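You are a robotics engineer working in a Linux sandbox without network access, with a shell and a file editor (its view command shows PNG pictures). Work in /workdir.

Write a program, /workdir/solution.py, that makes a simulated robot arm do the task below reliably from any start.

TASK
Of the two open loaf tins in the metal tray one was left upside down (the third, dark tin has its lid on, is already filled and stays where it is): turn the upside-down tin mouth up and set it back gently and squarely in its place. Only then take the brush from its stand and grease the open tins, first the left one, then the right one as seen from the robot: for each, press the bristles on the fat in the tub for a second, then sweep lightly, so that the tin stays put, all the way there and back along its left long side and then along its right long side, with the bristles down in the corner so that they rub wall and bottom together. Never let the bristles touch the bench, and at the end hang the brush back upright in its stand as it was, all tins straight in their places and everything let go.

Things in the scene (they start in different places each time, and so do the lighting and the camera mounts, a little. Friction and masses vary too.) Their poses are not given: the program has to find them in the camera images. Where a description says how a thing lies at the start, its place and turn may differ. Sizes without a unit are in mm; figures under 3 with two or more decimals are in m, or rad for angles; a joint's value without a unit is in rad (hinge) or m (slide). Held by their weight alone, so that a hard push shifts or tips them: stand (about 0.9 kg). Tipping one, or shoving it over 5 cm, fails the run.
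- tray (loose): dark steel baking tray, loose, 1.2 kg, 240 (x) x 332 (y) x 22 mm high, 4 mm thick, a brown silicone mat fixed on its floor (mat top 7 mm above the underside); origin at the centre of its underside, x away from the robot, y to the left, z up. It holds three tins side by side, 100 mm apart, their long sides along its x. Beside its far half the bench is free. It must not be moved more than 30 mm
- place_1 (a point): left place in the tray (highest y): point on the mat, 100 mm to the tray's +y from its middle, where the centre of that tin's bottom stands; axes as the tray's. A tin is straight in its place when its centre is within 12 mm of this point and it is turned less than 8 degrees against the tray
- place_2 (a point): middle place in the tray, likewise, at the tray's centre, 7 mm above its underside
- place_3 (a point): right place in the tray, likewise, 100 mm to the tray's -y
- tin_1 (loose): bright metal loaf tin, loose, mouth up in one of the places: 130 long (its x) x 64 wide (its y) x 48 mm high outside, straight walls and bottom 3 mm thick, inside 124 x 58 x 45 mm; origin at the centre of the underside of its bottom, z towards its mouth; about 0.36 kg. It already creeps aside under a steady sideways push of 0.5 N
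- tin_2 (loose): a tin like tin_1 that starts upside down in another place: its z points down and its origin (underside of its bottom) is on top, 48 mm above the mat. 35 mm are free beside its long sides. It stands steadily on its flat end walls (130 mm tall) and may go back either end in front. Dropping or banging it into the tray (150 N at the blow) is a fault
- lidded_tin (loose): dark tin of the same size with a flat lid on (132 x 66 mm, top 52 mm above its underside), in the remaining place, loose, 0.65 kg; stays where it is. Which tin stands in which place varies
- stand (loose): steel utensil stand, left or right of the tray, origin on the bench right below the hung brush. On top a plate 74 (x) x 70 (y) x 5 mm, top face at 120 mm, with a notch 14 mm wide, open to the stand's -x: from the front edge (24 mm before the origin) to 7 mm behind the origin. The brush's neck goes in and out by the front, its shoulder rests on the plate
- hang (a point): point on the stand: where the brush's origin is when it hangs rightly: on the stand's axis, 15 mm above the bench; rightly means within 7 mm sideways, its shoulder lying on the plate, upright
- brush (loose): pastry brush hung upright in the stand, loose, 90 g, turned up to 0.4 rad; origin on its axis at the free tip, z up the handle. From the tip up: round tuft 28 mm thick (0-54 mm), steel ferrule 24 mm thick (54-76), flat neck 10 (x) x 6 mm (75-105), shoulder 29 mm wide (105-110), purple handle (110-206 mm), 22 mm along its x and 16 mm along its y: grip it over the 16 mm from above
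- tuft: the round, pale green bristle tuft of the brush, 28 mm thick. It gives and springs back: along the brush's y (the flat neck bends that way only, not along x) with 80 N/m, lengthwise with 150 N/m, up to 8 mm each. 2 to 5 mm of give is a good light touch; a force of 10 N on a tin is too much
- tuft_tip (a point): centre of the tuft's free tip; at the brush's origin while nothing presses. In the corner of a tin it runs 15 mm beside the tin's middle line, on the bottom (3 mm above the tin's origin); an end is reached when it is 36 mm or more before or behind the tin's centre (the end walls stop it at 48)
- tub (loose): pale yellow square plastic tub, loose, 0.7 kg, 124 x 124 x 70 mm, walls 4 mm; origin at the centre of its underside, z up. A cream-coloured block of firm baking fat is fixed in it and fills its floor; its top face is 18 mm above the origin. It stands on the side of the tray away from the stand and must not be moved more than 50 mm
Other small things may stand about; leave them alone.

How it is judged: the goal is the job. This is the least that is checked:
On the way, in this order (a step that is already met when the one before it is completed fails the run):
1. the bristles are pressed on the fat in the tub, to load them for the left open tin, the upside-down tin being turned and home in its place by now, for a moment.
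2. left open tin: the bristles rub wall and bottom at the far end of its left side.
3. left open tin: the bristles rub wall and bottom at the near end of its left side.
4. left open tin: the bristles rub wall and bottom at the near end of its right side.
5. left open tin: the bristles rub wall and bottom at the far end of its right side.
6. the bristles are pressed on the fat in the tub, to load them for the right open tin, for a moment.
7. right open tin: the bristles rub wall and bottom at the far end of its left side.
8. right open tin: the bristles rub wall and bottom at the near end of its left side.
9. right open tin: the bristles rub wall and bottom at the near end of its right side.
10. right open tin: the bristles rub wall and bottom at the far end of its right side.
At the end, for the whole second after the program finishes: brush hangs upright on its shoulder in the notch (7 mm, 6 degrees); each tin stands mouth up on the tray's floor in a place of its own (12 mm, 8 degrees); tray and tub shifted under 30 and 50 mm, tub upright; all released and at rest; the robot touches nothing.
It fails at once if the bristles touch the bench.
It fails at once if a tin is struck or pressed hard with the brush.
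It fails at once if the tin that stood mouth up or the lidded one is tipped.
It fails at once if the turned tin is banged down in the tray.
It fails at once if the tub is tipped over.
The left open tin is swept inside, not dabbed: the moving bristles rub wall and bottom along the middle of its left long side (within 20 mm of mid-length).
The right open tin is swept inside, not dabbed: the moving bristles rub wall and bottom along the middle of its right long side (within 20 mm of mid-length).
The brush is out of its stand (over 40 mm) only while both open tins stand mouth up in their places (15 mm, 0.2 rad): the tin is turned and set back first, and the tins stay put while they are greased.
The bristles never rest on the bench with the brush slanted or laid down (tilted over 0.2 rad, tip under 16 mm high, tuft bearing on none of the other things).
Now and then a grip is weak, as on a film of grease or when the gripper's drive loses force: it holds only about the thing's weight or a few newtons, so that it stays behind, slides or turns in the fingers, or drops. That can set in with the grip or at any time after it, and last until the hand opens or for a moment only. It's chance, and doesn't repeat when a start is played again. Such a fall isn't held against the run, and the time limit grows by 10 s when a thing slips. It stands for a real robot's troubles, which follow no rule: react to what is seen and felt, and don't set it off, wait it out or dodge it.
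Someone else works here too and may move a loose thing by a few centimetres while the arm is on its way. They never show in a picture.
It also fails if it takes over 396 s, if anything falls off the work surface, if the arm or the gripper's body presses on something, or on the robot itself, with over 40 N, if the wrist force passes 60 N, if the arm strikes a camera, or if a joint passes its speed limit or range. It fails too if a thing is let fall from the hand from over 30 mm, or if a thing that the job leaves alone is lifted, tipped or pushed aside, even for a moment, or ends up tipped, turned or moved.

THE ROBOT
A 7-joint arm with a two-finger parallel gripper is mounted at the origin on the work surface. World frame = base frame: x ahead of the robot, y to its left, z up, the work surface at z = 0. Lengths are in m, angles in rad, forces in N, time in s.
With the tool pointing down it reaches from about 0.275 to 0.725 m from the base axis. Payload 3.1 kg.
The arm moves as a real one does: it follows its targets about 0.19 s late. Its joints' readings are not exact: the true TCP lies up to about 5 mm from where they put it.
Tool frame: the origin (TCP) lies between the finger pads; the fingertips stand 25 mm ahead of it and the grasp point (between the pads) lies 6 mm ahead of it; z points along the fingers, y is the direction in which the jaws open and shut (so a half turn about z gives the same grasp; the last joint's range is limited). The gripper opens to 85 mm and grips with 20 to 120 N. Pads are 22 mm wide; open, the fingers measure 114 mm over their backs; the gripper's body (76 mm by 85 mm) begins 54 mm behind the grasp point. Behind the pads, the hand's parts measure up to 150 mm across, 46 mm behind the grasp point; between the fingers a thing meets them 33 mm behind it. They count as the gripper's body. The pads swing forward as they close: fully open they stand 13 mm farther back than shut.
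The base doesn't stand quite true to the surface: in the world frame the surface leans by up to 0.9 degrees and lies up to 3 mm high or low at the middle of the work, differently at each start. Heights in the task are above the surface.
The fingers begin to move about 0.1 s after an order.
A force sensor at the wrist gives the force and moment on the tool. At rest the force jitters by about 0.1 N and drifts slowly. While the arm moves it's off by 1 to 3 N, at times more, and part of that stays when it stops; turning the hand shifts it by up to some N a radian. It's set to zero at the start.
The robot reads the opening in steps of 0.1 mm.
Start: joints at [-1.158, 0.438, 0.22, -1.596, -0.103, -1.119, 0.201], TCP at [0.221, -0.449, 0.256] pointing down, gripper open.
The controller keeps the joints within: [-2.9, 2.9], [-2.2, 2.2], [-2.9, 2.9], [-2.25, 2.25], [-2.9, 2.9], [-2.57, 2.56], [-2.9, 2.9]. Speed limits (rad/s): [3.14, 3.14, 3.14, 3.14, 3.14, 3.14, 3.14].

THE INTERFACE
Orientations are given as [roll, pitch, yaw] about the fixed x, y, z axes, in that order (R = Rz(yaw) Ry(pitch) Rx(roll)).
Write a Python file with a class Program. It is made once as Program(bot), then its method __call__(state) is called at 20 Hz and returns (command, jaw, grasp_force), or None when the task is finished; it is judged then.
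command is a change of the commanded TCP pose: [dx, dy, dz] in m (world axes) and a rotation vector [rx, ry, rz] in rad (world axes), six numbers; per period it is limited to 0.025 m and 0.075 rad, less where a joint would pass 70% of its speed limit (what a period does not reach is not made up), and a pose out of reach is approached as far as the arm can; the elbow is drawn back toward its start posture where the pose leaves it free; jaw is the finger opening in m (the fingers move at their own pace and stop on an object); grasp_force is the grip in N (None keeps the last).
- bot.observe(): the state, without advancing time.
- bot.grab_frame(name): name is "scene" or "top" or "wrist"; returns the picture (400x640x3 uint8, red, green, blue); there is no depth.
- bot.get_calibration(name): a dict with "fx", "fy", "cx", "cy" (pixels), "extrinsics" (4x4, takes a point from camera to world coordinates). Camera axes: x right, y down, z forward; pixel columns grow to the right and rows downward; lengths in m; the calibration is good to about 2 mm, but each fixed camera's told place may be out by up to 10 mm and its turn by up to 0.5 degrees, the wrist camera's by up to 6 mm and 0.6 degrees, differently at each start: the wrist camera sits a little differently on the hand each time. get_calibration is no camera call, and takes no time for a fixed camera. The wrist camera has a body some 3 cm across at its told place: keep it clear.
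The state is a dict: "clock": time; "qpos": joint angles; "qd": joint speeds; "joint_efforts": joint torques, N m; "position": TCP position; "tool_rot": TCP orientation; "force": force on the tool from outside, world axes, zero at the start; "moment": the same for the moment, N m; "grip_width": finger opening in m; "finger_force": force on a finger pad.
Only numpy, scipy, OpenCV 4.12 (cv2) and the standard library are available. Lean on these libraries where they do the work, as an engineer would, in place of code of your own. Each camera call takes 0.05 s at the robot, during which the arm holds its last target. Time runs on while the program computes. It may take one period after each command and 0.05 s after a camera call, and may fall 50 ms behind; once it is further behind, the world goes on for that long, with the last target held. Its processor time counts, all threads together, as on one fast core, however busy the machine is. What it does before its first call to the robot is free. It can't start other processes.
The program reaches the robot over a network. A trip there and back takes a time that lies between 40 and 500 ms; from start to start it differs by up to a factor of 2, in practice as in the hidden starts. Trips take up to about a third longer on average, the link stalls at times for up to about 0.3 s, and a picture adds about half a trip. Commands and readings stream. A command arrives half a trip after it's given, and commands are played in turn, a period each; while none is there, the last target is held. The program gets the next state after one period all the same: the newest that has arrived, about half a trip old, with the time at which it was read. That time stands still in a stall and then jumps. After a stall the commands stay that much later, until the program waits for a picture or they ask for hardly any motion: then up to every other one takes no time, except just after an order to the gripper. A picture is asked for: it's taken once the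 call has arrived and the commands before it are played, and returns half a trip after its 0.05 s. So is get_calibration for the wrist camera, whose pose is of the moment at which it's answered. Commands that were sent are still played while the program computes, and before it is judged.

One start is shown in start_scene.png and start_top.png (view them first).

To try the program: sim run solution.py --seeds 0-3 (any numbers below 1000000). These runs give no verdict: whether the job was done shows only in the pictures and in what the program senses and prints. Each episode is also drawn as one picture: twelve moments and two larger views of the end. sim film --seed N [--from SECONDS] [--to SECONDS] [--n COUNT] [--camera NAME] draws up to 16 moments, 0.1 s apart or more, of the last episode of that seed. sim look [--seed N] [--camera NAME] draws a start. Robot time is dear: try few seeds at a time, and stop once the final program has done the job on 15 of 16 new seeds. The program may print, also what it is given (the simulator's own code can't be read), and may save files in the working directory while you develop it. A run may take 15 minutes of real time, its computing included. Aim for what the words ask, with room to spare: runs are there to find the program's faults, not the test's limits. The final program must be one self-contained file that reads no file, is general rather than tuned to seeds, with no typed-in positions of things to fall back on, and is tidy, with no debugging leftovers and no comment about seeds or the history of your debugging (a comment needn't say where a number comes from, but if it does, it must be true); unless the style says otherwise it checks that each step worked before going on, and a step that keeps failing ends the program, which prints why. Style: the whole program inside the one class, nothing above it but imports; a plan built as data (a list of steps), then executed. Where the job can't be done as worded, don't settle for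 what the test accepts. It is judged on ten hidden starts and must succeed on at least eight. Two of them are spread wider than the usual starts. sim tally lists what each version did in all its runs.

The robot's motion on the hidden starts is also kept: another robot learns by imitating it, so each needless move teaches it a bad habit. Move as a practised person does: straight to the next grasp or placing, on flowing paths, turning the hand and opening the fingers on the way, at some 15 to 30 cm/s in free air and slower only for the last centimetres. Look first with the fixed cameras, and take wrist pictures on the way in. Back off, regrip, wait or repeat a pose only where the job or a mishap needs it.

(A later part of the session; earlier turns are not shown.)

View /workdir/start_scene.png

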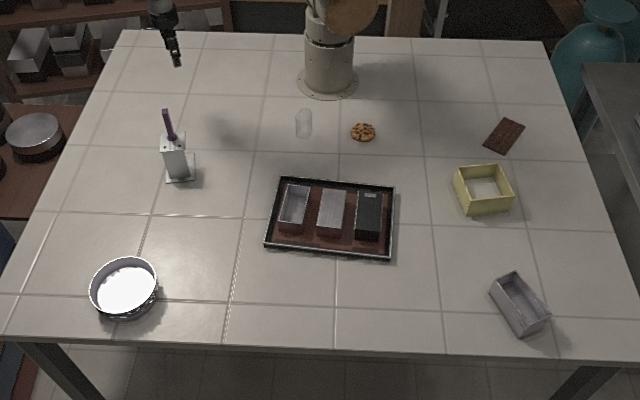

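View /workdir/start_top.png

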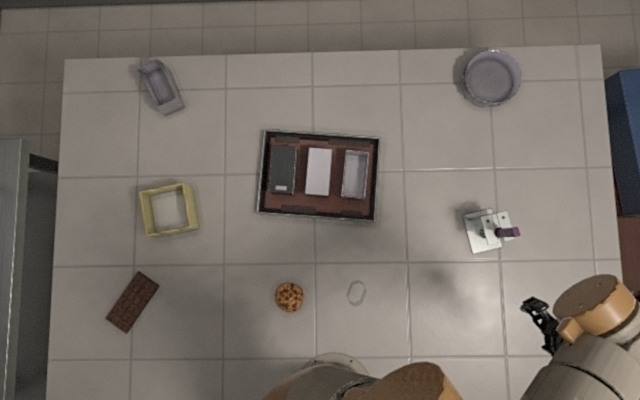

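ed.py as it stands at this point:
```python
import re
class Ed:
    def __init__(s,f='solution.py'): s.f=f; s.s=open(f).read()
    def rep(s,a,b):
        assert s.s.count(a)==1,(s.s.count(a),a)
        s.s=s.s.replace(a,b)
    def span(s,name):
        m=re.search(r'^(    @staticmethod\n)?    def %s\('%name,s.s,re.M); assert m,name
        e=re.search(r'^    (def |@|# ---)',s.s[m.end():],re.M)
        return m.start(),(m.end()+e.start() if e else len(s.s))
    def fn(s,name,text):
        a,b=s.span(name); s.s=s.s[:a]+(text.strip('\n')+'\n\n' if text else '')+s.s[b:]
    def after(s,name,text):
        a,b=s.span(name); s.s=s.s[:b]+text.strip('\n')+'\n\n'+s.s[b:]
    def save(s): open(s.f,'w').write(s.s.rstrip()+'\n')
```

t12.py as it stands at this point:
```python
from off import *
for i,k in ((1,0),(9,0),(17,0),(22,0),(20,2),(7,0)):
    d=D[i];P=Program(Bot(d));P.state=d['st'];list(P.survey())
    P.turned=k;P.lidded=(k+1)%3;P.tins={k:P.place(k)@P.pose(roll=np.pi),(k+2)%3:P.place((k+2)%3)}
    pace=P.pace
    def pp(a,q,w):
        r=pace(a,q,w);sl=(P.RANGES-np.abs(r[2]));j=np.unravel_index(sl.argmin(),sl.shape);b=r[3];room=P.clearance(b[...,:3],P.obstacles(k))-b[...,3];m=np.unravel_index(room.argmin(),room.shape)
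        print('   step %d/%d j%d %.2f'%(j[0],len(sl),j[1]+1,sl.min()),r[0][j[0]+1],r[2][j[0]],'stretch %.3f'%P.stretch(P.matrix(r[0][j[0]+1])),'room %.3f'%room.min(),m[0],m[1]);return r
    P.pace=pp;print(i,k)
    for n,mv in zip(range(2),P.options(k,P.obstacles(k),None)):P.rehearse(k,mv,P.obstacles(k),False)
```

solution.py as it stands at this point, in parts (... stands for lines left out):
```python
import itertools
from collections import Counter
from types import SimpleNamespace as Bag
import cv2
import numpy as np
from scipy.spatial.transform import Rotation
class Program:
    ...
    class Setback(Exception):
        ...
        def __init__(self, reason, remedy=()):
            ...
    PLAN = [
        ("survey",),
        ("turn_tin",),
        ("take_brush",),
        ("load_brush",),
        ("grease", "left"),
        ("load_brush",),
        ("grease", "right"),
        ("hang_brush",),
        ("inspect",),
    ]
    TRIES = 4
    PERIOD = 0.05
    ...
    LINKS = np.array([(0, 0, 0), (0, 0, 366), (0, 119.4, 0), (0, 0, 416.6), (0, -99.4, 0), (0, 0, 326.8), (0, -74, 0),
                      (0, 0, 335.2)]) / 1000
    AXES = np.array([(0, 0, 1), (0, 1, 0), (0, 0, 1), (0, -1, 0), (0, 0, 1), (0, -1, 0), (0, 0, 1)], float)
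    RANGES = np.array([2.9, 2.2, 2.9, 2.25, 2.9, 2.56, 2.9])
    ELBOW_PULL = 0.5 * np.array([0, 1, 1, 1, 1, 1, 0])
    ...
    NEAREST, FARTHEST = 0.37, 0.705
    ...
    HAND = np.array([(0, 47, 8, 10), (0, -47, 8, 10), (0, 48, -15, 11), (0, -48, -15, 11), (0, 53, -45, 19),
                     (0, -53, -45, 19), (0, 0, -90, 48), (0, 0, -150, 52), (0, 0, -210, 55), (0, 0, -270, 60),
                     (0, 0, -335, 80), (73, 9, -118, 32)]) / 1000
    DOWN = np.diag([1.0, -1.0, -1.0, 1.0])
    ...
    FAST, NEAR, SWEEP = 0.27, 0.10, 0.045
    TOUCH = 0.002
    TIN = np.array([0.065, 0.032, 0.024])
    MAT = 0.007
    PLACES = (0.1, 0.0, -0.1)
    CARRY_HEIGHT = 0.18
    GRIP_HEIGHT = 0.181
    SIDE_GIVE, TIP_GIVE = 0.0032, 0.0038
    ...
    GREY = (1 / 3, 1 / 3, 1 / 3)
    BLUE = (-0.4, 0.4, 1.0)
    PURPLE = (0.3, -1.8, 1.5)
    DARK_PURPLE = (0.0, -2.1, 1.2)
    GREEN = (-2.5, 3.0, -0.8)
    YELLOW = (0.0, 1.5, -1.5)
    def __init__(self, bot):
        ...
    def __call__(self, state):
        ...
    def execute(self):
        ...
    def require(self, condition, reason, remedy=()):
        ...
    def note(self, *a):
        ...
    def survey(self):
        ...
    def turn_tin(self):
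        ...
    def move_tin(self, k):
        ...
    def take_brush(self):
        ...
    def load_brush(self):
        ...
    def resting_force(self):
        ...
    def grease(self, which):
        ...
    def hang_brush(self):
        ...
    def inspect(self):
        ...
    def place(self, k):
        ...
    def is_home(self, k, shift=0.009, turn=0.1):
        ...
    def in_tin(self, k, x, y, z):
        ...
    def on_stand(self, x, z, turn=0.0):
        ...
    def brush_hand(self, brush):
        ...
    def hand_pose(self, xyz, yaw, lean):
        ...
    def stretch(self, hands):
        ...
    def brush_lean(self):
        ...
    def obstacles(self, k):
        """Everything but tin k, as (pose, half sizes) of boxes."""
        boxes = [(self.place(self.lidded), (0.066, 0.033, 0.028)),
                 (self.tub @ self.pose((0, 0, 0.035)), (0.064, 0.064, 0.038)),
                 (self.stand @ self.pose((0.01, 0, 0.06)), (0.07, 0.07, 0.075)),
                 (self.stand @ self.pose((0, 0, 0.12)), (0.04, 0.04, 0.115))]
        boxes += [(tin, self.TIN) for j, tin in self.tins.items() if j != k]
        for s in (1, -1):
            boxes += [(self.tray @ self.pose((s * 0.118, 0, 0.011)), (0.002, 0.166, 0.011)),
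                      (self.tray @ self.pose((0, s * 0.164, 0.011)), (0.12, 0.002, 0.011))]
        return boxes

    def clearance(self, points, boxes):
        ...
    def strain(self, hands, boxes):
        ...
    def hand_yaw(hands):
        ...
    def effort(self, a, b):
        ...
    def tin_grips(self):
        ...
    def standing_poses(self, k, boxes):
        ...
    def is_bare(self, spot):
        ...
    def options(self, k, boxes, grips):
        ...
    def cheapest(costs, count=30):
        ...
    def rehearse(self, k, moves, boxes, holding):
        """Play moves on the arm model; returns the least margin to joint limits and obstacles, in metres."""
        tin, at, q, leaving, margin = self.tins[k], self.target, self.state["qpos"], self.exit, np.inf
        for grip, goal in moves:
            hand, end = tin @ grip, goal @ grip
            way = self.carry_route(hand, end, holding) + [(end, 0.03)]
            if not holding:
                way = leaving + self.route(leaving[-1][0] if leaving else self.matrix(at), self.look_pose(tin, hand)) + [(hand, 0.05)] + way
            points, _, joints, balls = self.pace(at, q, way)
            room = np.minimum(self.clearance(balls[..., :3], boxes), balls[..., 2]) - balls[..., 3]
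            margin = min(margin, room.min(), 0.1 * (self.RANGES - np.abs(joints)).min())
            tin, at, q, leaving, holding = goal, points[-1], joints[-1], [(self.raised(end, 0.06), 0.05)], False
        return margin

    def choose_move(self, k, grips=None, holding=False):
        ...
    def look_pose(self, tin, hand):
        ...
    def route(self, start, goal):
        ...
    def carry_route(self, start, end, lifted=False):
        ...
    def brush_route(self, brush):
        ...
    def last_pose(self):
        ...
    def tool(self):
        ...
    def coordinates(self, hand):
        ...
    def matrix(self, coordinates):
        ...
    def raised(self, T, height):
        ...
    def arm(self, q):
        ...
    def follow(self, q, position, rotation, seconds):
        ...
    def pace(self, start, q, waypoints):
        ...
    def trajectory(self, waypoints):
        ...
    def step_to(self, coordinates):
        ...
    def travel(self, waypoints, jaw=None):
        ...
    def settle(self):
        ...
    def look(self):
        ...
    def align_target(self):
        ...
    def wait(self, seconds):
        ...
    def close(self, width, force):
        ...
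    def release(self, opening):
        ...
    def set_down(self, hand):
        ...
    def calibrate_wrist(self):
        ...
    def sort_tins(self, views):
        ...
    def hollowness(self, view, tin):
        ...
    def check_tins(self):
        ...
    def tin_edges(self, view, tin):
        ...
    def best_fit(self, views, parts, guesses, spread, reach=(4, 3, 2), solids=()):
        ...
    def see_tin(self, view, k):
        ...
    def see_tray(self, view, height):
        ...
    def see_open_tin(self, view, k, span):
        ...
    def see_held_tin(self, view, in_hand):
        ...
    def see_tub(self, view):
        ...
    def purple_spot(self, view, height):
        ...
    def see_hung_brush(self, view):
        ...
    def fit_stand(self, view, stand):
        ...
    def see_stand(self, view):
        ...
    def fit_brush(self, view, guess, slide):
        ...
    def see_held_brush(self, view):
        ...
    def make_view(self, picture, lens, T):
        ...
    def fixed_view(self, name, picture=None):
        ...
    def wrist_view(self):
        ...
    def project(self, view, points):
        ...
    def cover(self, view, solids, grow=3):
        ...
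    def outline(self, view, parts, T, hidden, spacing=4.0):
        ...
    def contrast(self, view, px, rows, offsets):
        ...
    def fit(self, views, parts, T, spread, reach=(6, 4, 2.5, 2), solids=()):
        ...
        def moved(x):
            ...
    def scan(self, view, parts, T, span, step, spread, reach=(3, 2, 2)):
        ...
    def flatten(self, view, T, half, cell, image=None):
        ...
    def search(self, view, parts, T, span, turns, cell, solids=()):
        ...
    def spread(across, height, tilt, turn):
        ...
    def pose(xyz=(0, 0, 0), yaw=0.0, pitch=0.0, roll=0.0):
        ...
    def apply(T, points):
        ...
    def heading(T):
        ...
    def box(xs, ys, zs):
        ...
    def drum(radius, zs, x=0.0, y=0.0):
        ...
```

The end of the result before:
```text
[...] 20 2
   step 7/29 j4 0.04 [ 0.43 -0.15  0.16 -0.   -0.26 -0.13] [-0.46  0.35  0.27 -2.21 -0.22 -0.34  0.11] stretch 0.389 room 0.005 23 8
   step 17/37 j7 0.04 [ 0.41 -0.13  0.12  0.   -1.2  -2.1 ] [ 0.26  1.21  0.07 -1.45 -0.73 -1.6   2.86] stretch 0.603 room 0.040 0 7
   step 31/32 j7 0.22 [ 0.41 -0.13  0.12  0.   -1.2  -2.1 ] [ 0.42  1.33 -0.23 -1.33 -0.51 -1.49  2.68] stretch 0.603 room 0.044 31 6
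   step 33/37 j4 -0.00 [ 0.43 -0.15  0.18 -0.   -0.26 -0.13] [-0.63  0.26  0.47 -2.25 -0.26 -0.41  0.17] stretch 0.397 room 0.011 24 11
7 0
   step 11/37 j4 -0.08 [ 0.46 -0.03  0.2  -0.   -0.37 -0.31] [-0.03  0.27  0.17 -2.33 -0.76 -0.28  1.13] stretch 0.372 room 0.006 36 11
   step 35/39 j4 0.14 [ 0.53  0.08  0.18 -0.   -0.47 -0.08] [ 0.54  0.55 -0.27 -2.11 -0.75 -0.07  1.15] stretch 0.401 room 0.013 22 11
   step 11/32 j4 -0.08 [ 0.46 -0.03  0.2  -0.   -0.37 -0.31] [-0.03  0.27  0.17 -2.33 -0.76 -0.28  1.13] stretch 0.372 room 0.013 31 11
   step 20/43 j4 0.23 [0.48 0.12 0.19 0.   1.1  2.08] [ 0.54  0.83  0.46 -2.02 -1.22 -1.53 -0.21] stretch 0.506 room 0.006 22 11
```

```bash
cd /workdir; python3 - <<'E'
from ed import Ed
e=Ed()
e.fn('route','''
    def route(self, start, goal):
        """Waypoints for the empty hand: upright through a big turn, over the brush, and clear of the shoulder."""
        a, b = self.coordinates(start), self.coordinates(goal)
        share = np.linspace(0, 1, 8)[1:-1]
        via = a + share[:, None] * (b - a)
        if abs(a[5] - b[5]) > 1.5 or a[4] * b[4] < -0.2:
            via[:, 2] += 0.02 * np.sin(np.pi * share)
        if abs(a[5] - b[5]) > 1.5:
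            via[:, 4] *= 1 - 0.8 * np.sin(np.pi * share) ** 2
        elif abs(b[4]) > abs(a[4]):
            via[:, 4] = a[4] + share ** 2 * (b[4] - a[4])
        via = self.bowed(via, start, goal)
        near = np.flatnonzero(np.linalg.norm(via[:, :2] - self.stand[:2, 3], axis=1) < 0.16)
        if len(near):
            top = share[[near[0], near[-1]]]
            via[:, 2] = np.maximum(via[:, 2], np.interp(share, [0, *top, 1], [a[2], 0.28, 0.28, b[2]]))
        return [(self.matrix(point), self.FAST) for point in via] + [(goal, self.FAST)]

    def bowed(self, via, start, goal):
        """Evenly spaced points between two poses, bent outwards if the wrist would pass near the shoulder."""
        bow = np.sin(np.pi * np.linspace(0, 1, len(via) + 2)[1:-1])
        least = min(self.NEAREST + 0.05, self.stretch(start), self.stretch(goal))
        short = max(((least - self.stretch(np.array([self.matrix(point) for point in via]))) / bow).max(), 0)
        via[:, :2] *= 1 + 1.2 * short * bow[:, None] / np.linalg.norm(via[:, :2], axis=1, keepdims=True)
        return via
''')
e.fn('brush_route','''
    def brush_route(self, brush):
        start, goal = self.last_pose(), self.brush_hand(brush)
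        via = self.bowed(np.linspace(self.coordinates(start), self.coordinates(goal), 6)[1:-1], start, goal)
        return [(self.matrix(point), self.FAST) for point in via] + [(goal, self.FAST)]
''')
e.save()
E
OMP_NUM_THREADS=1 python3 off.py | grep '^  '
```

```text
     0  (39,-9)>(-51,-88) [-0.07  0.09] 1:0.09s (-57,92)>(33,-9) [-0.   0.1] 1:0.04s v 1.6 lim 0.09 j4 T 25.2 room 0.007
     1  (33,-9)>(-57,92) [-0.03  0.  ] 1:0.09s (-57,-88)>(33,-9) [0. 0.] 1:0.04s v 2.0 lim 0.14 j4 T 25.5 room 0.008
     2  (33,-9)>(-57,-111) [-0.18 -0.07] 1:0.09s (-57,69)>(33,-9) [-0.  -0.1] 1:0.04s v 1.6 lim 0.14 j4 T 25.1 room 0.009
     0  (21,8)>(-69,110) [-0.07  0.1 ] 2:0.16s (-63,-70)>(27,8) [0.  0.1] 1:0.04s v 1.6 lim 0.11 j4 T 25.8 room 0.008
     1  (27,8)>(-63,98) [-0.03  0.  ] 1:0.09s (-63,-82)>(27,8) [ 0. -0.] 1:0.04s v 1.6 lim 0.07 j4 T 25.4 room 0.008
     2  (33,8)>(-57,-104) [-0.17  0.  ] 7:0.51s (-57,76)>(33,8) [ 0.  -0.1] 1:0.04s v 1.6 lim 0.07 j4 T 25.6 room 0.009
     0  (45,-8)>(-45,-86) [-0.17  0.  ] 1:0.10s (-45,94)>(45,-8) [0.  0.1] 1:0.04s v 1.6 lim 0.16 j4 T 25.6 room 0.006
     1  (45,-8)>(-45,-86) [-0.07  0.  ] 1:0.13s (-45,94)>(45,-8) [0. 0.] 1:0.05s v 1.6 lim 0.17 j4 T 25.3 room 0.006
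     2  (45,-8)>(-45,-98) [-0.07 -0.1 ] 1:0.10s (-45,82)>(45,-8) [ 0.  -0.1] 1:0.04s v 1.6 lim 0.19 j4 T 25.1 room 0.009
     0  (39,1)>(-51,103) [-0.07  0.1 ] 1:0.09s (-51,-77)>(39,1) [-0.   0.1] 1:0.04s v 1.9 lim 0.10 j4 T 26.2 room 0.007
     1  (39,1)>(-51,-89) [-0.07 -0.  ] 1:0.09s (-51,91)>(39,1) [ 0. -0.] 1:0.04s v 1.6 lim 0.11 j4 T 25.4 room 0.007
     2  (39,1)>(-51,-100) [-0.07 -0.1 ] 1:0.09s (-51,80)>(39,1) [ 0.  -0.1] 1:0.04s v 1.6 lim 0.17 j4 T 25.4 room 0.009
     0  (45,-8)>(-45,-87) [-0.07  0.1 ] 1:0.09s (-45,93)>(45,-8) [-0.   0.1] 1:0.04s v 1.6 lim 0.15 j4 T 25.3 room 0.006
     1  (45,-8)>(-45,-98) [-0.07  0.  ] 1:0.09s (-51,82)>(39,-8) [-0.  0.] 1:0.04s v 1.6 lim 0.17 j4 T 25.1 room 0.006
     2  (39,-8)>(-51,71) [-0.17 -0.07] 1:0.09s (-51,-109)>(39,-8) [ 0.  -0.1] 1:0.04s v 1.6 lim 0.20 j4 T 25.1 room 0.009
     0  (21,-4)>(-69,74) [-0.18 -0.07] 16:1.04s (-69,-106)>(21,-4) [0.  0.1] 1:0.05s v 1.6 lim 0.07 j4 T 25.4 room 0.008
     1  (21,-4)>(-69,86) [-0.  0.] 8:0.53s (75,86)>(-15,-4) [ 0. -0.] 1:0.04s v 1.7 lim 0.09 j4 T 25.1 room 0.006
     2  (21,-4)>(-69,-106) [-0.18 -0.07] 1:0.09s (-69,74)>(21,-4) [-0.  -0.1] 1:0.07s v 1.6 lim 0.14 j4 T 25.0 room 0.009
     0  (-15,-2)>(75,-103) [ 0.06 -0.22] 15:1.11s (-69,-103)>(21,-2) [0.  0.1] 2:0.07s v 1.6 lim 0.08 j4 T 26.1 room 0.008
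     1  (-15,-2)>(75,-103) [-0.06 -0.22] 14:0.99s (75,77)>(-15,-2) [0. 0.] 1:0.06s v 2.3 lim 0.05 j4 T 26.6 room 0.008
     2  (15,-2)>(-75,66) [-0.06 -0.22] 5:0.33s (75,66)>(-15,-2) [ 0.  -0.1] 1:0.04s v 1.7 lim 0.09 j4 T 25.5 room 0.010
     0  (27,-5)>(-63,119) [-0.07  0.1 ] 2:0.15s (-63,-61)>(27,-5) [0.  0.1] 1:0.04s v 1.6 lim 0.04 j4 T 26.0 room 0.006
     1  (21,-5)>(-69,85) [ 0. -0.] 6:0.40s (75,85)>(-15,-5) [ 0. -0.] 2:0.08s v 1.7 lim 0.10 j4 T 25.4 room 0.007
     2  (21,-5)>(-69,96) [-0.07 -0.1 ] 1:0.08s (-69,-84)>(21,-5) [ 0.  -0.1] 1:0.05s v 1.6 lim 0.10 j4 T 25.1 room 0.007
     0  (21,5)>(-69,106) [-0.07  0.1 ] 2:0.16s (-63,-74)>(27,5) [0.  0.1] 1:0.04s v 1.6 lim 0.11 j4 T 25.9 room 0.008
     1  (21,5)>(-69,-96) [-0.07 -0.  ] 2:0.16s (-63,84)>(27,5) [ 0. -0.] 1:0.04s v 1.6 lim 0.12 j4 T 25.4 room 0.008
     2  (27,5)>(-63,-96) [ 0.  -0.1] 1:0.09s (-63,84)>(27,5) [ 0.  -0.1] 1:0.05s v 1.6 lim 0.11 j4 T 25.2 room 0.009
     0  (15,5)>(-75,-108) [-0.17 -0.15] 26:1.99s (-57,72)>(33,5) [0.  0.1] 3:0.12s v 1.6 lim 0.19 j4 T 26.4 room 0.008
     1  (33,5)>(-57,95) [-0.07 -0.  ] 9:0.66s (-51,-85)>(39,5) [0. 0.] 1:0.04s v 1.7 lim 0.14 j4 T 25.9 room 0.007
     2  (39,5)>(-51,95) [-0.07 -0.1 ] 1:0.09s (-57,-85)>(33,5) [ 0.  -0.1] 1:0.04s v 1.6 lim 0.11 j4 T 25.4 room 0.009
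     0  (-27,-9)>(63,-87) [0.03 0.1 ] 1:0.09s (63,93)>(-27,-9) [0.  0.1] 1:0.05s v 1.8 lim 0.10 j4 T 26.1 room 0.008
     1  (-33,-9)>(57,70) [ 0. -0.] 2:0.15s (63,-110)>(-27,-9) [ 0. -0.] 1:0.05s v 1.7 lim 0.12 j4 T 25.6 room 0.008
     2  (-27,-9)>(63,59) [ 0.  -0.1] 1:0.09s (63,-121)>(-27,-9) [ 0.  -0.1] 1:0.04s v 1.8 lim 0.15 j4 T 25.4 room 0.009
     0 there is no clear way to bring the tin home[np.float64(-1.711), np.float64(-0.045), np.float64(-0.067), np.float64(-0.024), np.float64(-0.024), np.float64(-0.042), np.float64(-0.043), np.float64(-0.045), np.float64(-0.042), np.float64(-0.024), np.float64(-0.042), np.float64(-0.024), np.float64(-0.011), np.float64(-0.045), np.float64(-0.042), np.float64(-0.042), np.float64(-0.045), np.float64(-0.024), np.float64(-0.045), np.float64(-0.042), np.float64(-0.042), np.float64(-0.024), np.float64(-0.042), np.float64(-0.042), np.float64(-0.023), np.float64(-0.017)] v 0.0 lim 9.00 j1 T 0.0 room 9.000
     1  (45,-6)>(-45,95) [-0.07 -0.  ] 1:0.10s (-45,-85)>(45,-6) [ 0. -0.] 1:0.04s v 1.6 lim 0.15 j4 T 25.9 room 0.006
     2  (45,-6)>(-45,84) [-0.07 -0.1 ] 1:0.10s (-51,-96)>(39,-6) [ 0.  -0.1] 1:0.04s v 1.7 lim 0.17 j4 T 25.5 room 0.009
     0  (45,-6)>(-45,95) [-0.07  0.1 ] 1:0.09s (-45,-85)>(45,-6) [0.  0.1] 1:0.04s v 1.8 lim 0.16 j4 T 26.2 room 0.006
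     1  (45,-6)>(-45,84) [-0.07  0.  ] 1:0.10s (-45,-96)>(45,-6) [0. 0.] 1:0.04s v 1.7 lim 0.19 j4 T 25.6 room 0.006
     2  (45,-6)>(-45,-107) [-0.07 -0.09] 1:0.09s (-45,73)>(45,-6) [ 0.  -0.1] 1:0.04s v 1.7 lim 0.21 j4 T 25.2 room 0.009
     0  (45,-5)>(-45,-83) [-0.18  0.  ] 1:0.10s (-45,97)>(45,-5) [0.  0.1] 1:0.04s v 1.6 lim 0.16 j4 T 25.6 room 0.006
     1  (45,-5)>(-45,97) [-0.07  0.  ] 1:0.10s (-51,-83)>(39,-5) [0. 0.] 1:0.04s v 1.9 lim 0.12 j4 T 25.8 room 0.006
     2  (39,-5)>(-51,86) [-0.07 -0.1 ] 1:0.09s (-51,-95)>(39,-5) [-0.  -0.1] 1:0.04s v 1.6 lim 0.19 j4 T 25.4 room 0.008
     0  (39,7)>(-51,97) [-0.17 -0.  ] 11:0.81s (-51,-83)>(39,7) [0.  0.1] 1:0.04s v 1.7 lim 0.07 j4 T 26.1 room 0.007
     1  (39,7)>(-51,-83) [-0.07  0.  ] 1:0.09s (-51,97)>(39,7) [ 0. -0.] 1:0.04s v 1.6 lim 0.09 j4 T 25.4 room 0.007
     2  (39,7)>(-51,-94) [-0.07 -0.1 ] 1:0.10s (-51,86)>(39,7) [ 0.  -0.1] 1:0.04s v 1.6 lim 0.13 j4 T 25.2 room 0.009
     0  (21,-8)>(-69,-110) [-0.06 -0.22] 22:1.56s (-63,70)>(27,-8) [0.  0.1] 1:0.05s v 1.6 lim 0.12 j4 T 25.9 room 0.008
     1  (-15,-8)>(75,-42) [-0.17  0.08] 11:0.72s (-69,-42)>(21,-8) [0. 0.] 1:0.04s v 1.8 lim 0.14 j4 T 25.4 room 0.008
     2  (21,-8)>(-69,48) [-0.06 -0.22] 12:0.78s (75,48)>(-15,-8) [-0.  -0.1] 1:0.04s v 1.7 lim 0.08 j4 T 25.1 room 0.010
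     0  (39,-3)>(-51,110) [-0.17  0.08] 10:0.71s (-51,-70)>(39,-3) [0.  0.1] 1:0.04s v 1.8 lim 0.07 j4 T 26.2 room 0.007
     1  (33,-3)>(-57,-81) [-0.07 -0.  ] 5:0.37s (-57,99)>(33,-3) [ 0. -0.] 1:0.04s v 1.6 lim 0.12 j4 T 25.1 room 0.008
     2  (33,-3)>(-57,-104) [-0.07 -0.1 ] 1:0.09s (-57,76)>(33,-3) [ 0.  -0.1] 1:0.04s v 1.6 lim 0.15 j4 T 25.1 room 0.009
     0  (27,-3)>(-63,-82) [-0.03  0.1 ] 26:1.86s (-63,98)>(27,-3) [0.  0.1] 3:0.12s v 21.2 lim -0.19 j6 T 25.9 room -0.045
     1  (33,-3)>(-57,-93) [-0.03  0.  ] 3:0.23s (-57,87)>(33,-3) [-0.  0.] 1:0.04s v 1.6 lim 0.09 j4 T 25.2 room 0.008
     2  (33,-3)>(-57,76) [-0.07 -0.1 ] 3:0.22s (-63,-104)>(27,-3) [ 0.  -0.1] 1:0.04s v 1.6 lim 0.12 j4 T 25.0 room 0.009
     0  (45,-8)>(-45,-75) [-0.17  0.  ] 1:0.10s (-45,105)>(45,-8) [0.  0.1] 1:0.05s v 1.6 lim 0.12 j4 T 25.9 room 0.006
     1  (45,-8)>(-45,105) [-0.07  0.  ] 1:0.10s (-45,-75)>(45,-8) [0. 0.] 1:0.04s v 1.9 lim 0.18 j4 T 26.4 room 0.006
     2  (39,-8)>(-51,-87) [-0.07 -0.09] 1:0.10s (-51,93)>(39,-8) [ 0.  -0.1] 1:0.04s v 1.6 lim 0.16 j4 T 25.2 room 0.009
     0  (-15,-8)>(75,-120) [ 0.   -0.22] 21:1.44s (69,60)>(-21,-8) [0.  0.1] 1:0.04s v 8.1 lim -0.00 j4 T 26.3 room 0.008
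     1  (-21,-8)>(69,82) [0.07 0.  ] 5:0.37s (69,-98)>(-21,-8) [0. 0.] 1:0.05s v 1.8 lim 0.19 j4 T 25.8 room 0.008
     2  (15,-8)>(-75,-109) [-0.03 -0.09] 1:0.08s (69,-109)>(-21,-8) [ 0.  -0.1] 1:0.04s v 1.7 lim 0.07 j4 T 25.0 room 0.010
     0  (-21,-8)>(69,-86) [0.07 0.09] 14:0.88s (69,94)>(-21,-8) [0.  0.1] 1:0.04s v 1.8 lim 0.09 j4 T 26.2 room 0.007
     1  (-27,-8)>(63,105) [0.   0.22] 20:1.41s (69,-75)>(-21,-8) [ 0. -0.] 1:0.04s v 1.7 lim 0.18 j4 T 26.2 room 0.008
     2  (-21,-8)>(69,-120) [-0.07 -0.1 ] 5:0.35s (69,60)>(-21,-8) [ 0.  -0.1] 1:0.04s v 1.7 lim 0.17 j7 T 26.2 room 0.010
     0  (21,1)>(-69,-78) [-0.18  0.15] 1:0.09s (-69,102)>(21,1) [-0.   0.1] 1:0.05s v 1.6 lim 0.14 j4 T 25.4 room 0.008
     1  (27,1)>(-63,-101) [-0.07 -0.  ] 1:0.09s (-63,79)>(27,1) [0. 0.] 1:0.04s v 1.6 lim 0.11 j4 T 25.1 room 0.008
     2  (33,1)>(-57,-112) [-0.03 -0.09] 1:0.10s (-57,68)>(33,1) [ 0.  -0.1] 1:0.04s v 1.6 lim 0.07 j4 T 24.9 room 0.009
     0  (39,-8)>(-51,-75) [-0.03  0.1 ] 1:0.10s (-51,105)>(39,-8) [-0.   0.1] 1:0.05s v 1.7 lim 0.10 j4 T 25.6 room 0.007
     1  (27,-8)>(-63,-86) [-0.07  0.  ] 1:0.09s (-63,94)>(27,-8) [ 0. -0.] 1:0.05s v 1.6 lim 0.12 j4 T 25.4 room 0.008
     2  (27,-8)>(-63,-75) [-0.07 -0.1 ] 1:0.09s (-69,105)>(21,-8) [-0.  -0.1] 1:0.05s v 1.6 lim 0.10 j4 T 25.1 room 0.009
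     0  (27,3)>(-63,-99) [-0.07  0.1 ] 1:0.09s (-63,81)>(27,3) [-0.   0.1] 1:0.04s v 1.6 lim 0.16 j4 T 25.3 room 0.008
     1  (33,3)>(-57,-110) [-0.07 -0.  ] 2:0.16s (-51,70)>(39,3) [-0. -0.] 1:0.04s v 1.6 lim 0.07 j4 T 25.1 room 0.007
     2  (39,3)>(-51,-110) [-0.07 -0.1 ] 6:0.44s (-45,70)>(45,3) [-0.  -0.1] 1:0.04s v 1.6 lim 0.11 j4 T 24.8 room 0.009
```

```bash
cd /workdir; python3 - <<'E'
from ed import Ed
e=Ed()
a=e.s.index("        near = np.flatnonzero(np.linalg.norm(via[:, :2] - self.stand");b=e.s.index("        return [(self.matrix(point), self.FAST) for point in via] + [(goal, self.FAST)]\n\n    def bowed")
e.s=e.s[:a]+'''        hump = np.sin(np.pi * share)[:, None, None] ** 0.6 * (0, 0, 1)
        balls = np.array([self.apply(self.matrix(point), self.HAND[:, :3]) for point in via])
        lifts = np.arange(0, 0.15, 0.02)
        room = [(self.clearance(balls + lift * hump, self.stand_boxes()) - self.HAND[:, 3]).min() for lift in lifts]
        via[:, :3] += lifts[np.argmax(np.minimum(room, 0.02))] * hump[:, 0]
'''+e.s[b:]
e.rep("share = np.linspace(0, 1, 8)[1:-1]","share = np.linspace(0, 1, 12)[1:-1]")
e.rep('''(0.064, 0.064, 0.038)),
                 (self.stand @ self.pose((0.01, 0, 0.06)), (0.07, 0.07, 0.075)),
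                 (self.stand @ self.pose((0, 0, 0.12)), (0.04, 0.04, 0.115))]''','''(0.064, 0.064, 0.038))] + self.stand_boxes()''')
e.after('obstacles','''
    def stand_boxes(self):
        """The stand and the brush in it, with room for the error of a first sighting."""
        return [(self.stand @ self.pose((0.01, 0, 0.06)), (0.062, 0.062, 0.07)),
                (self.stand @ self.pose((0, 0, 0.12)), (0.033, 0.033, 0.112))]
''')
e.rep('''            margin = min(margin, room.min(), 0.1 * (self.RANGES - np.abs(joints)).min())''','''            margin = min(margin, room.min(), 0.1 * (self.RANGES - np.abs(joints)).min(), 0.03 * (-joints[:, 3].max() - 0.25))''')
e.save()
s=open('t12.py').read().replace("((1,0),(9,0),(17,0),(22,0),(20,2),(7,0))","((11,0),(9,0),(17,0),(19,0),(5,0),(15,0))");open('t12.py','w').write(s)
E
python3 t12.py;OMP_NUM_THREADS=1 python3 off.py | grep '^  ' | awk '{print}' | grep -E 'no clear| [0-9]{2}:|v [2-9]|v [0-9]{2}|lim -|lim 0.0[0-4]|room -'
```

```text
11 0
   step 13/43 j4 0.14 [ 0.49 -0.06  0.19 -0.   -0.32 -0.48] [-0.03  0.38  0.13 -2.11 -0.53 -0.43  1.02] stretch 0.423 room -0.034 24 5
   step 39/42 j4 -0.27 [ 0.65  0.16  0.13 -0.   -0.79 -0.11] [-0.03  0.51  0.55 -2.52 -2.22 -0.87  2.67] stretch 0.449 room 0.027 41 10
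   step 13/40 j4 0.14 [ 0.49 -0.06  0.19 -0.   -0.32 -0.48] [-0.03  0.38  0.13 -2.11 -0.53 -0.43  1.02] stretch 0.423 room -0.034 24 5
   step 19/45 j6 0.26 [0.62 0.18 0.2  0.   0.6  1.28] [ 0.17  1.29  1.55 -0.61 -1.75 -2.3  -0.65] stretch 0.772 room -0.037 44 5
9 0
   step 14/42 j4 0.14 [ 0.5  -0.    0.18 -0.   -0.32 -0.3 ] [ 0.06  0.39  0.15 -2.11 -0.53 -0.41  0.95] stretch 0.426 room -0.004 24 5
   step 39/43 j4 0.28 [ 0.58  0.2   0.18 -0.   -0.68  0.09] [ 1.06  1.11 -0.88 -1.97 -0.72  0.49  1.48] stretch 0.418 room -0.004 42 5
   step 14/41 j4 0.14 [ 0.5  -0.    0.18 -0.   -0.32 -0.3 ] [ 0.06  0.39  0.15 -2.11 -0.53 -0.41  0.95] stretch 0.426 room -0.004 24 5
   step 42/44 j4 0.41 [ 0.58  0.2   0.09 -0.   -0.68  0.09] [ 0.85  0.99 -0.39 -1.84  0.28  0.23  0.36] stretch 0.412 room -0.001 43 5
17 0
   step 14/42 j4 0.07 [ 0.47 -0.06  0.19 -0.   -0.32 -0.39] [-0.02  0.35  0.12 -2.18 -0.52 -0.37  0.93] stretch 0.402 room -0.005 24 5
   step 39/43 j4 0.18 [ 0.57  0.13  0.18 -0.   -0.68 -0.05] [ 1.01  1.17 -0.98 -2.07 -0.72  0.59  1.56] stretch 0.394 room -0.005 42 5
   step 14/41 j4 0.07 [ 0.47 -0.06  0.19 -0.   -0.32 -0.39] [-0.02  0.35  0.12 -2.18 -0.52 -0.37  0.93] stretch 0.402 room -0.005 24 5
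   step 42/44 j4 0.34 [ 0.57  0.13  0.09 -0.   -0.68 -0.05] [ 0.77  0.98 -0.39 -1.91  0.32  0.28  0.35] stretch 0.387 room -0.005 43 5
19 0
   step 16/36 j4 0.05 [ 0.46  0.04  0.16  0.   -0.26 -0.13] [ 0.14  0.4   0.15 -2.2  -0.5  -0.34  0.87] stretch 0.396 room -0.050 34 5
   step 32/44 j4 0.32 [ 0.52  0.02  0.18  0.   -0.68  0.91] [-0.58  0.48  0.4  -1.93  0.8  -0.63 -1.79] stretch 0.421 room -0.047 0 5
   step 16/36 j4 0.05 [ 0.46  0.04  0.16  0.   -0.26 -0.13] [ 0.14  0.4   0.15 -2.2  -0.5  -0.34  0.87] stretch 0.396 room -0.051 34 5
   step 31/43 j4 0.15 [ 0.46  0.03  0.18  0.   -0.78  0.87] [-0.7   0.45  0.38 -2.1   1.1  -0.65 -2.17] stretch 0.351 room -0.048 0 5
5 0
   step 18/41 j4 0.09 [ 0.48 -0.03  0.17  0.   -0.27 -0.22] [-0.04  0.38  0.18 -2.16 -0.44 -0.38  0.72] stretch 0.409 room -0.022 40 4
   step 29/40 j4 0.39 [ 0.55  0.02  0.18  0.   -0.65  0.84] [-0.51  0.5   0.39 -1.86  0.72 -0.57 -1.61] stretch 0.444 room -0.006 0 4
   step 34/41 j4 -0.09 [ 0.55  0.02  0.18  0.   -0.84  0.86] [-1.3   0.61  1.46 -2.34  0.11 -0.14 -1.01] stretch 0.426 room 0.031 40 6
   step 43/44 j4 0.26 [ 0.51  0.04  0.04  0.   -0.37 -0.08] [ 0.37  0.83 -0.17 -1.99  0.11  0.02  0.25] stretch 0.395 room -0.023 25 4
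15 0
   step 17/41 j4 0.11 [ 0.49  0.02  0.17 -0.   -0.32 -0.32] [ 0.17  0.42  0.08 -2.14 -0.58 -0.37  1.08] stretch 0.412 room 0.019 40 11
   step 19/44 j6 0.30 [0.53 0.15 0.19 0.   0.84 1.05] [ 0.26  1.19  0.91 -0.77 -1.03 -2.26 -0.26] stretch 0.751 room -0.007 25 4
   step 17/42 j4 0.11 [ 0.49  0.02  0.17 -0.   -0.32 -0.32] [ 0.17  0.42  0.08 -2.14 -0.58 -0.37  1.08] stretch 0.412 room -0.008 41 4
   step 39/43 j4 0.16 [ 0.52  0.12  0.18 -0.   -0.47 -0.15] [ 0.63  0.57 -0.27 -2.09 -0.87 -0.14  1.41] stretch 0.414 room 0.012 0 5
     2  (15,8)>(-75,-59) [-0.17  0.15] 23:1.78s (-63,121)>(27,8) [ 0.  -0.1] 1:0.05s v 1.6 lim 0.19 j4 T 25.6 room 0.009
     0  (21,-4)>(-69,-106) [-0.07  0.1 ] 13:1.01s (-69,74)>(21,-4) [0.  0.1] 1:0.05s v 1.6 lim 0.09 j4 T 25.4 room 0.002
     1  (-15,-4)>(75,86) [-0.  0.] 12:0.83s (-69,86)>(21,-4) [ 0. -0.] 1:0.05s v 1.7 lim 0.18 j4 T 25.2 room 0.007
     0  (-15,-2)>(75,-103) [ 0.06 -0.22] 15:1.18s (-69,-103)>(21,-2) [0.  0.1] 2:0.09s v 1.6 lim 0.08 j4 T 26.1 room 0.008
     1  (21,-2)>(-69,122) [-0.07  0.  ] 20:1.64s (75,122)>(-15,-2) [0. 0.] 1:0.05s v 1.7 lim 0.03 j4 T 26.2 room 0.008
     0  (33,5)>(-57,84) [-0.17  0.07] 22:1.84s (-57,-96)>(33,5) [0.  0.1] 3:0.13s v 1.6 lim 0.12 j4 T 26.1 room 0.008
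     0  (21,-6)>(-69,-108) [-0.17 -0.08] 25:2.48s (-63,72)>(27,-6) [0.  0.1] 4:0.19s v 1.6 lim 0.28 j4 T 26.3 room 0.008
     0  (33,7)>(-57,-83) [-0.17 -0.  ] 11:0.96s (-51,97)>(39,7) [0.  0.1] 1:0.05s v 1.6 lim 0.13 j4 T 25.9 room 0.007
     0  (27,-8)>(-63,70) [-0.06 -0.22] 23:2.02s (-63,-110)>(27,-8) [0.  0.1] 1:0.05s v 1.6 lim 0.10 j4 T 25.9 room 0.008
     1  (-15,-8)>(75,-65) [-0.18  0.  ] 14:1.24s (-69,-65)>(21,-8) [0. 0.] 1:0.06s v 1.8 lim 0.08 j7 T 25.4 room 0.008
     0  (39,-3)>(-51,110) [-0.17  0.08] 10:0.96s (-51,-70)>(39,-3) [0.  0.1] 1:0.06s v 1.8 lim 0.08 j4 T 26.2 room 0.007
     0  (27,-3)>(-63,-82) [-0.07  0.1 ] 15:1.46s (-57,98)>(33,-3) [0.  0.1] 2:0.09s v 1.6 lim 0.13 j4 T 25.6 room 0.008
     0  (-21,-8)>(69,116) [-0.07  0.1 ] 17:1.34s (69,-64)>(-21,-8) [0.  0.1] 1:0.05s v 1.8 lim 0.08 j4 T 26.4 room 0.008
     2  (-21,-8)>(69,71) [ 0.03 -0.09] 15:1.16s (69,-109)>(-21,-8) [ 0.  -0.1] 1:0.05s v 1.7 lim 0.24 j4 T 25.5 room 0.010
     0  (-21,-8)>(69,94) [0.07 0.09] 11:0.88s (69,-86)>(-21,-8) [0.  0.1] 1:0.05s v 1.8 lim 0.11 j4 T 26.1 room 0.008
     1  (-27,-8)>(63,-75) [0.06 0.22] 23:1.87s (63,105)>(-27,-8) [ 0. -0.] 1:0.05s v 1.7 lim 0.20 j4 T 25.9 room 0.008
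```

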